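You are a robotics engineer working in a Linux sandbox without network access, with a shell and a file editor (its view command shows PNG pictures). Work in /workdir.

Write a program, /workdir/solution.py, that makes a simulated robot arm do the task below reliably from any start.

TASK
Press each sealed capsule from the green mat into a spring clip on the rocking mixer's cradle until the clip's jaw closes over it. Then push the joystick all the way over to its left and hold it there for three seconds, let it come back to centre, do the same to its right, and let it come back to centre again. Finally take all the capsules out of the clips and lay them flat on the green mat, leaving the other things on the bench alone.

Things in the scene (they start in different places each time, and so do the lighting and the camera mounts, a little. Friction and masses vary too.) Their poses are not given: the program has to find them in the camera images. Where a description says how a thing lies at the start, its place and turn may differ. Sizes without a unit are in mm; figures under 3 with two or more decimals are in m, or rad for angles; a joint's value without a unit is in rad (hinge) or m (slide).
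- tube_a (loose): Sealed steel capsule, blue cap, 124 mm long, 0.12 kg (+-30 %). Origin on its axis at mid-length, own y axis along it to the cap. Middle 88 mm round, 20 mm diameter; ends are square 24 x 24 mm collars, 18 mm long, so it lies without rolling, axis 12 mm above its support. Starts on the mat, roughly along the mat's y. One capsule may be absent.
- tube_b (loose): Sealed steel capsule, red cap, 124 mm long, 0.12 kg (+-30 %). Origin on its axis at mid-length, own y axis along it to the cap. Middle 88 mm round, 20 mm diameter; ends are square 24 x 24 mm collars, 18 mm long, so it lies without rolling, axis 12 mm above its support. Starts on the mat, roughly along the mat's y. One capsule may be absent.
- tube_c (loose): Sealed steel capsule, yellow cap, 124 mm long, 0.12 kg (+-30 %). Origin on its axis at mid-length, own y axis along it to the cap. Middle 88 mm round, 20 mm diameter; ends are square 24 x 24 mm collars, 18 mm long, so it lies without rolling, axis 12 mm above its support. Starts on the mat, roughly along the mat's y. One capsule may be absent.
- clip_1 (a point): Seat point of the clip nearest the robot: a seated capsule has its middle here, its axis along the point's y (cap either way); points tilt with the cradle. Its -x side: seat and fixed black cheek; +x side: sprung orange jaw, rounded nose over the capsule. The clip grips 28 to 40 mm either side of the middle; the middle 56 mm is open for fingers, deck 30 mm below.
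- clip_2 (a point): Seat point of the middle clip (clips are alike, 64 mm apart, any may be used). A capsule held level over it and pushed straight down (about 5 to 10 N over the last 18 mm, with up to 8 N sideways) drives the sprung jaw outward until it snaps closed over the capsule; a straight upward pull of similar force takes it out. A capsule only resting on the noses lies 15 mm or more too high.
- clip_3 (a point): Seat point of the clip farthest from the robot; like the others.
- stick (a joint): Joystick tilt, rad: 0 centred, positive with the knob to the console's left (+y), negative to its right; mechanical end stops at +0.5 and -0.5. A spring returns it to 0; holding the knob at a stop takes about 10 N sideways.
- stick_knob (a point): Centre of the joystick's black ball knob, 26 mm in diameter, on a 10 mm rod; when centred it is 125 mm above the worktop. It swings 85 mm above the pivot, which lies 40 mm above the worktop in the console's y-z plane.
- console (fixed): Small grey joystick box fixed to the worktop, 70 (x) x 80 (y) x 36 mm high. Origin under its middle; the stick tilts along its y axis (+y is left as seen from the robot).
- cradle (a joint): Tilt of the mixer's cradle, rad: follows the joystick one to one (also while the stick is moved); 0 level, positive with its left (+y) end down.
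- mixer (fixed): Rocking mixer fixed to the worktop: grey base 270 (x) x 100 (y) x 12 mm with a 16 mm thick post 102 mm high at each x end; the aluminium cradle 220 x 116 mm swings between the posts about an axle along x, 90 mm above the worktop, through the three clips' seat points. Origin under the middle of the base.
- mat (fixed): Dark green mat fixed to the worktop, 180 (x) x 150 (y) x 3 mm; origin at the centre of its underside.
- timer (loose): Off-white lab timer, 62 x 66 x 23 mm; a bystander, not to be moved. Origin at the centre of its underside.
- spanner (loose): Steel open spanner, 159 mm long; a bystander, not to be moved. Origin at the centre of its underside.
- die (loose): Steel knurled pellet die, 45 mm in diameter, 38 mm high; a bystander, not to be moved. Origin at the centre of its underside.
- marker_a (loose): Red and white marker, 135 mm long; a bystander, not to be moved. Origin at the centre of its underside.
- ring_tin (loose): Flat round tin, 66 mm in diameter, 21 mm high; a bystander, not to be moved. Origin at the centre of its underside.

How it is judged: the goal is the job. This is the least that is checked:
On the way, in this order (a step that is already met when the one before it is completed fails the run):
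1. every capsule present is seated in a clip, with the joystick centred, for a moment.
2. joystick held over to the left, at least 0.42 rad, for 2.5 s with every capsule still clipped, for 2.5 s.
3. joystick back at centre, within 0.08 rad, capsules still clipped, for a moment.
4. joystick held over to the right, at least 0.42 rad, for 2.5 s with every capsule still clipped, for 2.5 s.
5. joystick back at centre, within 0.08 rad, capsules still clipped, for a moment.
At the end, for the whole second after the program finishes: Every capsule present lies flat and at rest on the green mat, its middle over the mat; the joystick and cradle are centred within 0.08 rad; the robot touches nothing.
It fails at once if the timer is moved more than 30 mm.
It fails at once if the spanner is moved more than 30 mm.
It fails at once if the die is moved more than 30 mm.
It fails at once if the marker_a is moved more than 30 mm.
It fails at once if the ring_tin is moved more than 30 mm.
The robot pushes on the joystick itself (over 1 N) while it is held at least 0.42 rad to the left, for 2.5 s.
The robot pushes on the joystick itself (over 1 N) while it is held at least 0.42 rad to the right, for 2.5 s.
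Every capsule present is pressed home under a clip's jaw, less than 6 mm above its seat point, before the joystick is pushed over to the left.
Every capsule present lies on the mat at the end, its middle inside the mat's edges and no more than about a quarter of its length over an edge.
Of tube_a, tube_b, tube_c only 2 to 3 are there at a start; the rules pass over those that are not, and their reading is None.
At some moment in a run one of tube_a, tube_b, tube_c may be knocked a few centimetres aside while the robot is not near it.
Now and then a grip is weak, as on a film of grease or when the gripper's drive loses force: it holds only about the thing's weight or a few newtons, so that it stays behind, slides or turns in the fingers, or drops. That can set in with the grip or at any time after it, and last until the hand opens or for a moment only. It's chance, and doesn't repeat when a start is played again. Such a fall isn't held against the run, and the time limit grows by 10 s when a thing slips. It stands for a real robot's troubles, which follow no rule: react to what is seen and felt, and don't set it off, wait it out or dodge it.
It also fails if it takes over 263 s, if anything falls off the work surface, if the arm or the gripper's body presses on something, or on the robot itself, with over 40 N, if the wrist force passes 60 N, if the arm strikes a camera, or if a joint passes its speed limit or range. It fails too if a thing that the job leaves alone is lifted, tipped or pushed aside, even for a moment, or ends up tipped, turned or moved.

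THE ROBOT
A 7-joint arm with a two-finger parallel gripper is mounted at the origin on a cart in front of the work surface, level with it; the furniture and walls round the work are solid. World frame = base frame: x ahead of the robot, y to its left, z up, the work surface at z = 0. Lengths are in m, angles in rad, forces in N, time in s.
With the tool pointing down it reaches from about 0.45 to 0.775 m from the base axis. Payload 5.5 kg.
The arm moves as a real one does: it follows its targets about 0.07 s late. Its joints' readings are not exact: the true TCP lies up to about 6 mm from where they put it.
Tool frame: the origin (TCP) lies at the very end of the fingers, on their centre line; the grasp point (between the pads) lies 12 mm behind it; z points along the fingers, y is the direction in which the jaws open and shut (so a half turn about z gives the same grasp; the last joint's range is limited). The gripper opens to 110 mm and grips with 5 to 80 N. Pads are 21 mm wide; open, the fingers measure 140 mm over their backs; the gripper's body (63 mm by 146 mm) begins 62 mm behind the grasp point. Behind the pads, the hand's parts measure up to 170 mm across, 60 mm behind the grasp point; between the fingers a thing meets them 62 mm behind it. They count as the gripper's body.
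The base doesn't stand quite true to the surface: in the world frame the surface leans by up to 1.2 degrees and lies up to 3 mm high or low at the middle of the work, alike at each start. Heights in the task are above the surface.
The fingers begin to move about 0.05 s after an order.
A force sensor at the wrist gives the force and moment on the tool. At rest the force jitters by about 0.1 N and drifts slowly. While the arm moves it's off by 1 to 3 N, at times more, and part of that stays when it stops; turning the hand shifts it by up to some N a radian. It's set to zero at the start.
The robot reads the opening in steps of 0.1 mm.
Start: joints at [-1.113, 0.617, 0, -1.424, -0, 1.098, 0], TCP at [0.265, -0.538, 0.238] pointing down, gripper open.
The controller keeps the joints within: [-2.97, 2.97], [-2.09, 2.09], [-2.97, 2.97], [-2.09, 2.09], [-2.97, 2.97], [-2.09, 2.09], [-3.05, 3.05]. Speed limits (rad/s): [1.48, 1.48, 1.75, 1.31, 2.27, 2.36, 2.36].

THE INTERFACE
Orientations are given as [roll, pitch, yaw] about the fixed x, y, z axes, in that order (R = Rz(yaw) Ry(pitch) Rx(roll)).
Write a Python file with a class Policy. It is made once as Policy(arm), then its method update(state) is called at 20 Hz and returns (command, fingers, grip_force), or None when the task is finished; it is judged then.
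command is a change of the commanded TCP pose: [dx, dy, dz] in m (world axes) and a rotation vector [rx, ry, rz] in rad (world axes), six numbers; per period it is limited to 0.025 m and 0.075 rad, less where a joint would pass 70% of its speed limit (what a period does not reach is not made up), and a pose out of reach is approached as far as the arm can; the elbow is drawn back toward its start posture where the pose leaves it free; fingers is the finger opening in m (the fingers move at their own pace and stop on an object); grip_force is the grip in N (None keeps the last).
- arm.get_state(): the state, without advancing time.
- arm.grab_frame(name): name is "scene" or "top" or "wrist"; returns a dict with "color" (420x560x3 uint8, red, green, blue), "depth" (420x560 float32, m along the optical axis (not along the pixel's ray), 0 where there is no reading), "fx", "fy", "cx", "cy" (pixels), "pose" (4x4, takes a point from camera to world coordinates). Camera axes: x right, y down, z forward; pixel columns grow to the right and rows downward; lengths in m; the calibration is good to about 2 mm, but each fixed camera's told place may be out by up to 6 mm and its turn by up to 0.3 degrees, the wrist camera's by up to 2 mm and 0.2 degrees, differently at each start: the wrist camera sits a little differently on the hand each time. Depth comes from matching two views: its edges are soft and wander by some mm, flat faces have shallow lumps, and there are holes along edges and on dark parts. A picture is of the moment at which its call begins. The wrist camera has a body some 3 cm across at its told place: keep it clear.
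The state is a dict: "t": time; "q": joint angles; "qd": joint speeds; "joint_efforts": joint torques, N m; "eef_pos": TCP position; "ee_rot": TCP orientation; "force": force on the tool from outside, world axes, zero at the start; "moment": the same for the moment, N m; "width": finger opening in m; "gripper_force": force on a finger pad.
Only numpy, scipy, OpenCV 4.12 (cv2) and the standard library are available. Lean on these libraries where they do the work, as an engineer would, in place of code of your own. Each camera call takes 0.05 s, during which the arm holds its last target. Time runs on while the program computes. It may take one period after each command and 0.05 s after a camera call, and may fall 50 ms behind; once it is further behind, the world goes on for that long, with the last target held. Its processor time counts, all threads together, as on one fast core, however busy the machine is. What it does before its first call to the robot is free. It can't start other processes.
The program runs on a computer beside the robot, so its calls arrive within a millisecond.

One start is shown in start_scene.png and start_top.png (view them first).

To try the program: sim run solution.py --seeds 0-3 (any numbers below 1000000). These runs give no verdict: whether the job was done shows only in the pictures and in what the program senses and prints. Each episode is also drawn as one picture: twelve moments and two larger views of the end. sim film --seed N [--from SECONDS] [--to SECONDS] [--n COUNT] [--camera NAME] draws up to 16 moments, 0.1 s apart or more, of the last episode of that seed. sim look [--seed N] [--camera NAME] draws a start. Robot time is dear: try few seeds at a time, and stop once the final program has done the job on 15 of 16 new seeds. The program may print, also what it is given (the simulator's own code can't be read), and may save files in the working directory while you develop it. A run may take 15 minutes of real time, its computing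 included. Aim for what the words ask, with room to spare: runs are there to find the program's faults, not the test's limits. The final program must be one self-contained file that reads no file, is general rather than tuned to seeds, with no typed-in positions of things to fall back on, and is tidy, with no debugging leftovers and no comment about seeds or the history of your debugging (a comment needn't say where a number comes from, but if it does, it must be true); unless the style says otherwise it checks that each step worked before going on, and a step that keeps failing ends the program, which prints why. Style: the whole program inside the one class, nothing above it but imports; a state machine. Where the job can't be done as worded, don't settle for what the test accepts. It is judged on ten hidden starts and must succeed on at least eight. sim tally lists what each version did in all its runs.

View /workdir/start_scene.png

View /workdir/start_top.png

```bash
cd /workdir; ls -la; sim --help; sim run --help; sim look --help; sim film --help; nproc; python3 -c "import cv2,scipy,numpy;print(cv2.__version__,scipy.__version__,numpy.__version__)"; python3 -c "import matplotlib"
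```

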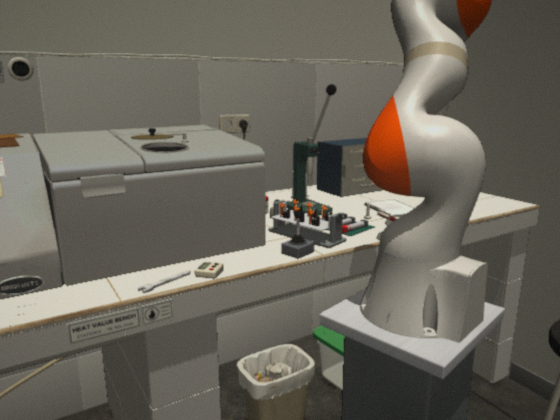

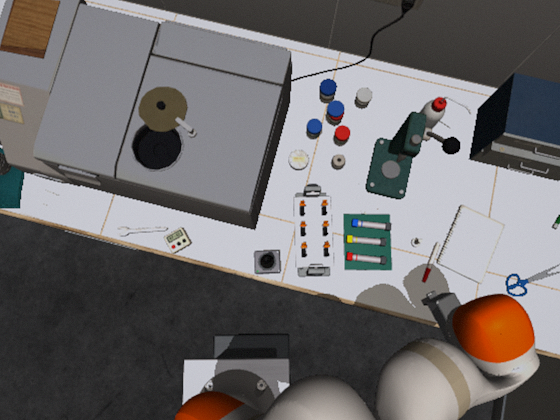

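```text
total 732
drwxr-xr-x  3 agent agent   4096 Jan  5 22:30 .
drwxr-xr-x 23 root  root    4096 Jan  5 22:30 ..
drwxr-xr-x  2 agent agent   4096 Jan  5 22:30 pics
-rw-r--r--  1 agent agent 362553 Jan  1  1970 start_scene.png
-rw-r--r--  1 agent agent 372506 Jan  1  1970 start_top.png
usage: sim [-h] {run,look,film,tally} ...

positional arguments:
  {run,look,film,tally}

options:
  -h, --help            show this help message and exit
usage: sim run [-h] [--seeds SEEDS] [--film] program

positional arguments:
  program

options:
  -h, --help     show this help message and exit
  --seeds SEEDS
  --film
usage: sim look [-h] [--seed SEED] [--camera CAMERA]

options:
  -h, --help       show this help message and exit
  --seed SEED
  --camera CAMERA
usage: sim film [-h] [--seed SEED] [--from START] [--to STOP] [--n N]
                [--camera CAMERA]

options:
  -h, --help       show this help message and exit
  --seed SEED
  --from START
  --to STOP
  --n N
  --camera CAMERA
4
4.12.0 1.16.1 2.3.5
Traceback (most recent call last):
  File "<string>", line 1, in <module>
    import matplotlib
ModuleNotFoundError: No module named 'matplotlib'
```

```bash
cd /workdir; mkdir -p dev; cat > dev/cap.py <<'E'
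import numpy as np, pickle, time, os, glob
class Policy:
    def __init__(s, arm): s.arm=arm
    def update(s, st):
        d={n:s.arm.grab_frame(n) for n in ('scene','top','wrist')}
        d['st']=st
        n=len(glob.glob('/workdir/dev/cap_*.pkl'))
        pickle.dump(d,open(f'/workdir/dev/cap_{n}.pkl','wb'))
        np.set_printoptions(precision=4,suppress=True)
        print(n,st)
        for k in ('scene','top','wrist'): print(k,[d[k][x] for x in ('fx','fy','cx','cy')],d[k]['pose'])
        return None
E
sim run dev/cap.py --seeds 0; sim run dev/cap.py --seeds 1-5 | grep -v '^ '; ls dev pics; sim tally
```

```text
seed 0: ran (1.45 s)
  peaks (forces smoothed over 0.04 s; joint_speed as a share of its limit): {'wrist_N': 0.03, 'joint_speed': 0.0}
  printed:
    0 {'t': 0.0, 'q': array([-1.113 ,  0.6173,  0.    , -1.4244, -0.    ,  1.0983,  0.    ]), 'qd': array([-0.0005, -0.0001, -0.0005,  0.0002,  0.0005,  0.001 ,  0.0001]), 'joint_efforts': array([  0.2977, -59.9866,  -0.3051,  24.7486,  -0.6224,  -0.0102,
             0.0403]), 'eef_pos': array([ 0.2652, -0.5382,  0.2375]), 'ee_rot': array([3.1416, 0.0016, 2.0286]), 'force': array([0., 0., 0.]), 'moment': array([-0.0018, -0.0011, -0.0026]), 'gripper_force': 0.0, 'width': 0.110476}
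    scene [463.21776507685917, 463.21776507685917, 282.1441450886337, 209.9262813716962] [[-0.731  -0.1735  0.66   -0.4302]
     [-0.682   0.2184 -0.6979  0.8849]
     [-0.0231 -0.9603 -0.278   0.5031]
     [ 0.      0.      0.      1.    ]]
    top [435.10094500769816, 435.10094500769816, 279.9013798876259, 213.03243381205135] [[ 0.0026 -0.9823  0.1872  0.3422]
     [-1.     -0.0021  0.0026 -0.126 ]
     [-0.0022 -0.1872 -0.9823  1.3877]
     [ 0.      0.      0.      1.    ]]
    wrist [322.9651708044405, 322.9651708044405, 279.72654816188157, 210.67042413996828] [[-0.8971 -0.4196 -0.1384  0.3158]
     [-0.4418  0.8511  0.2836 -0.6035]
     [-0.0011  0.3156 -0.9489  0.3759]
     [ 0.      0.      0.      1.    ]]
1 run
seed 1: ran (1.45 s)
seed 2: ran (1.45 s)
seed 3: ran (1.45 s)
seed 4: ran (1.45 s)
seed 5: ran (1.45 s)
5 run
dev:
cap.py
cap_0.pkl
cap_1.pkl
cap_2.pkl
cap_3.pkl
cap_4.pkl
cap_5.pkl

pics:
version 1, dev/cap.py: 6 runs, on seeds 0-5; peak wrist force 0 N, highest fall 0 mm, largest shift of a thing to be left alone 0 mm
The program as it stands hasn't run.
```

```bash
cd /workdir; cat > dev/v.py <<'E'
import numpy as np, pickle, cv2
def cloud(f):
    h,w=f['depth'].shape
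    u,v=np.meshgrid(np.arange(w),np.arange(h))
    z=f['depth']
    P=np.stack([(u-f['cx'])/f['fx']*z,(v-f['cy'])/f['fy']*z,z],-1)
    return P@f['pose'][:3,:3].T+f['pose'][:3,3]
def hm(f,lo=-0.02,hi=0.16):
    Z=cloud(f)[...,2]
    im=cv2.applyColorMap(np.clip((Z-lo)/(hi-lo)*255,0,255).astype(np.uint8),cv2.COLORMAP_TURBO)
    im[f['depth']==0]=0
    return im
E
cat > dev/a.py <<'E'
from v import *
rows=[];r2=[]
for i in range(6):
    d=pickle.load(open(f'cap_{i}.pkl','rb'));f=d['top']
    c=f['color'][130:320,220:460,::-1]; h=hm(f)[130:320,220:460]
    rows.append(cv2.resize(c,None,fx=2.6,fy=2.6,interpolation=cv2.INTER_CUBIC));r2.append(cv2.resize(h,None,fx=2.6,fy=2.6,interpolation=0))
cv2.imwrite('a.png',np.vstack([np.hstack(rows[:3]),np.hstack(rows[3:])]))
cv2.imwrite('b.png',np.vstack([np.hstack(r2[:3]),np.hstack(r2[3:])]))
d=pickle.load(open(f'cap_0.pkl','rb'))
cv2.imwrite('c.png',np.hstack([d['wrist']['color'][...,::-1],hm(d['top'],0,.6),cv2.resize(d['scene']['color'][170:275,255:395,::-1],None,fx=4,fy=4,interpolation=cv2.INTER_CUBIC)]))
E
cd dev; python3 a.py
```

View /workdir/dev/a.png

View /workdir/dev/b.png

View /workdir/dev/c.png

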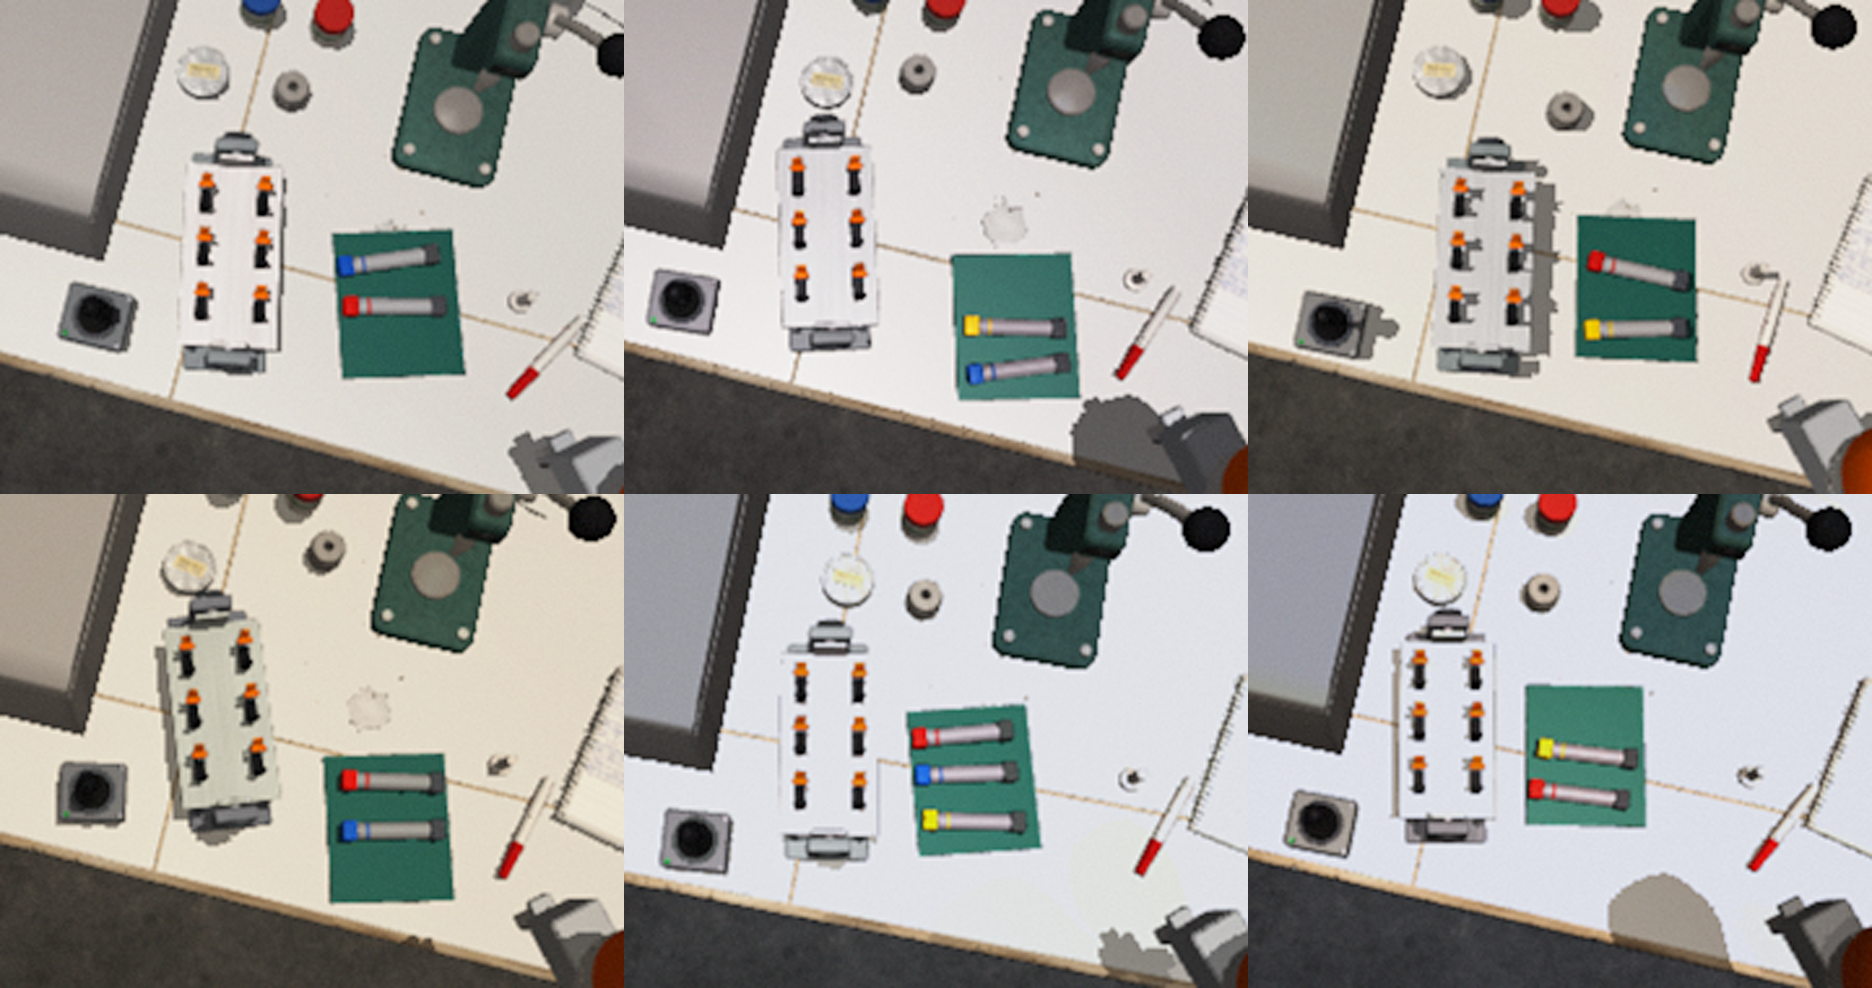

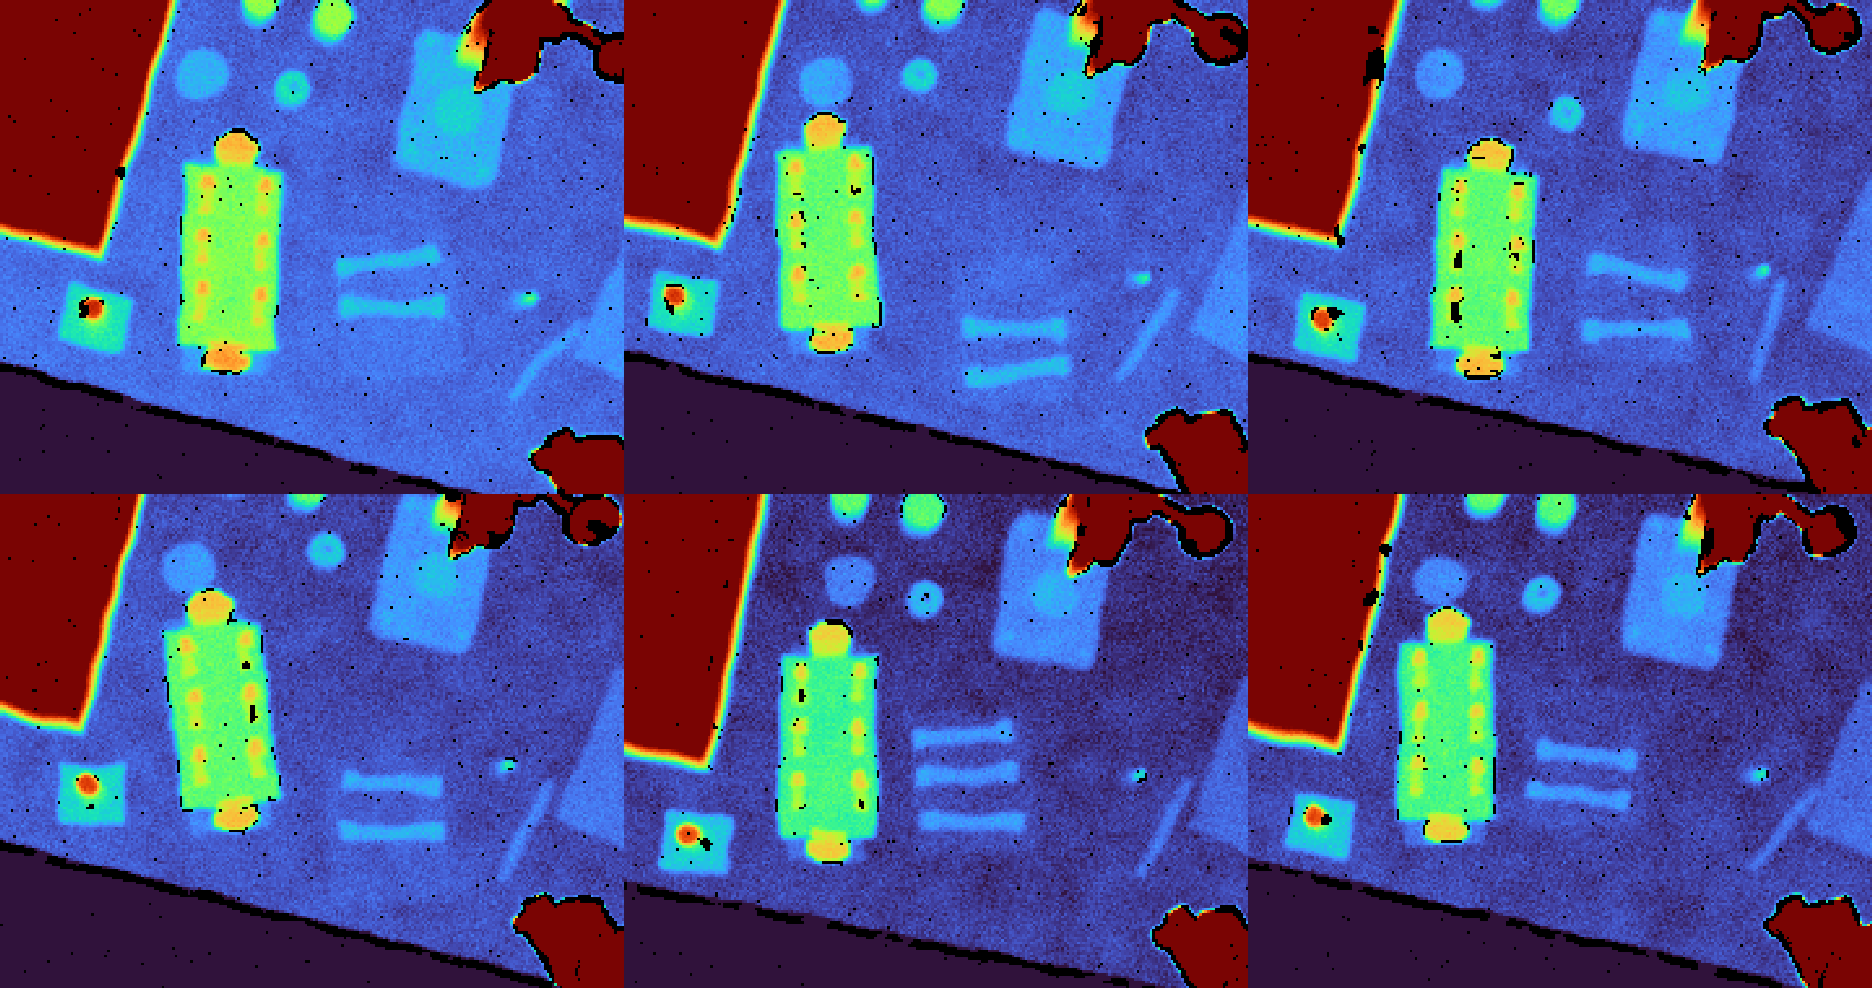

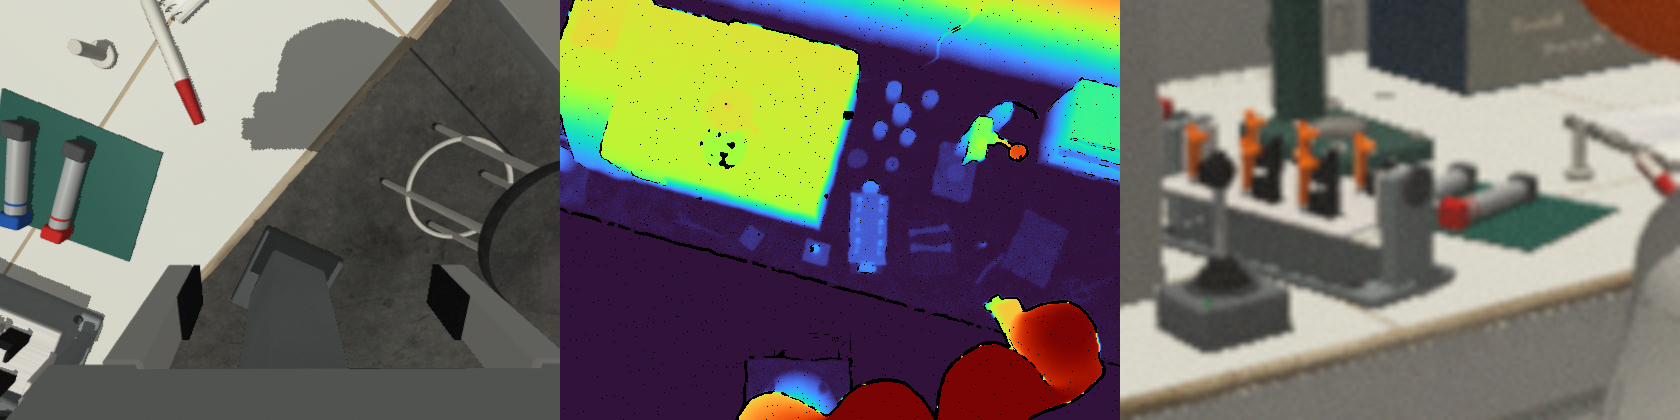

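```bash
cd /workdir/dev; cat > a.py <<'E'
from v import *
from scipy import ndimage as ni
np.set_printoptions(precision=4,suppress=True)
ims=[]
for i in range(6):
    d=pickle.load(open(f'cap_{i}.pkl','rb'));f=d['top']
    P=cloud(f); ok=f['depth']>0
    m=ok&(abs(P[...,2])<0.025)&(P[...,0]>0.3)&(P[...,0]<0.9)&(P[...,1]>-0.7)&(P[...,1]<0.3)
    Q=P[m]
    for t in (0.02,0.008,0.005,0.005):
        c=np.linalg.lstsq(np.c_[Q[:,0]-.55,Q[:,1]+.25,np.ones(len(Q))],Q[:,2],rcond=None)[0]
        r=Q[:,2]-np.c_[Q[:,0]-.55,Q[:,1]+.25,np.ones(len(Q))]@c; Q=Q[abs(r)<t]
    H=P[...,2]-((P[...,0]-.55)*c[0]+(P[...,1]+.25)*c[1]+c[2])
    k=ok&(H>0.12)&(H<0.15)&(P[...,0]>0.35)&(P[...,0]<0.53)&(abs(P[...,1]+.08)<0.07)
    kn=np.median(P[k],0)
    t=P[ok&(H>0.17)&(P[...,0]>0.45)&(P[...,1]>-.3)]
    dd=np.linalg.norm(t[:,:2]-kn[:2],axis=1)
    print(i,c,r.std(),kn,dd.min(),t[dd.argmin()])
    im=np.zeros((600,700,3),np.uint8)
    o=np.argsort(P[ok][:,2]);
    for p,col in zip(P[ok][o],f['color'][ok][o]):
        if p[2]<-.05: continue
        u,v=int((0.1-p[1])*1000),int((0.9-p[0])*1000)
        if 0<=u<700 and 0<=v<600: im[max(v-2,0):v+2,max(u-2,0):u+2]=col[::-1]
    im[::100]=(0,0,255);im[:,::100]=(0,0,255)
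    ims.append(im)
cv2.imwrite('a.png',np.vstack([np.hstack(ims[:2]),np.hstack(ims[2:4])]))
E
python3 a.py
```

View /workdir/dev/a.png

```text
0 [-0.009   0.0049  0.0029] 0.0024933848228286272 [ 0.4782 -0.0536  0.1387] 0.0681817740383739 [ 0.5464 -0.0527  0.1804]
1 [-0.0102  0.0006 -0.0011] 0.0025026419627388625 [ 0.4751 -0.0154  0.1338] 0.07592000440667981 [ 0.5467 -0.0406  0.1705]
2 [-0.0078  0.0063 -0.0033] 0.0025252016683405447 [ 0.4522 -0.0369  0.131 ] 0.09599829941142982 [ 0.5471 -0.0508  0.1681]
3 [-0.0105  0.0078 -0.0036] 0.0024837482240159885 [ 0.4684 -0.0604  0.1308] 0.0734325966539359 [ 0.5406 -0.0467  0.1752]
4 [-0.0098  0.0047 -0.0095] 0.002483597376784569 [ 0.4548 -0.0309  0.125 ] 0.0844120985855522 [ 0.5372 -0.0489  0.1763]
5 [-0.0102  0.0046 -0.0084] 0.0025323599497077587 [ 0.4563 -0.0302  0.1245] 0.08773610399444007 [ 0.5408 -0.0536  0.1711]
```

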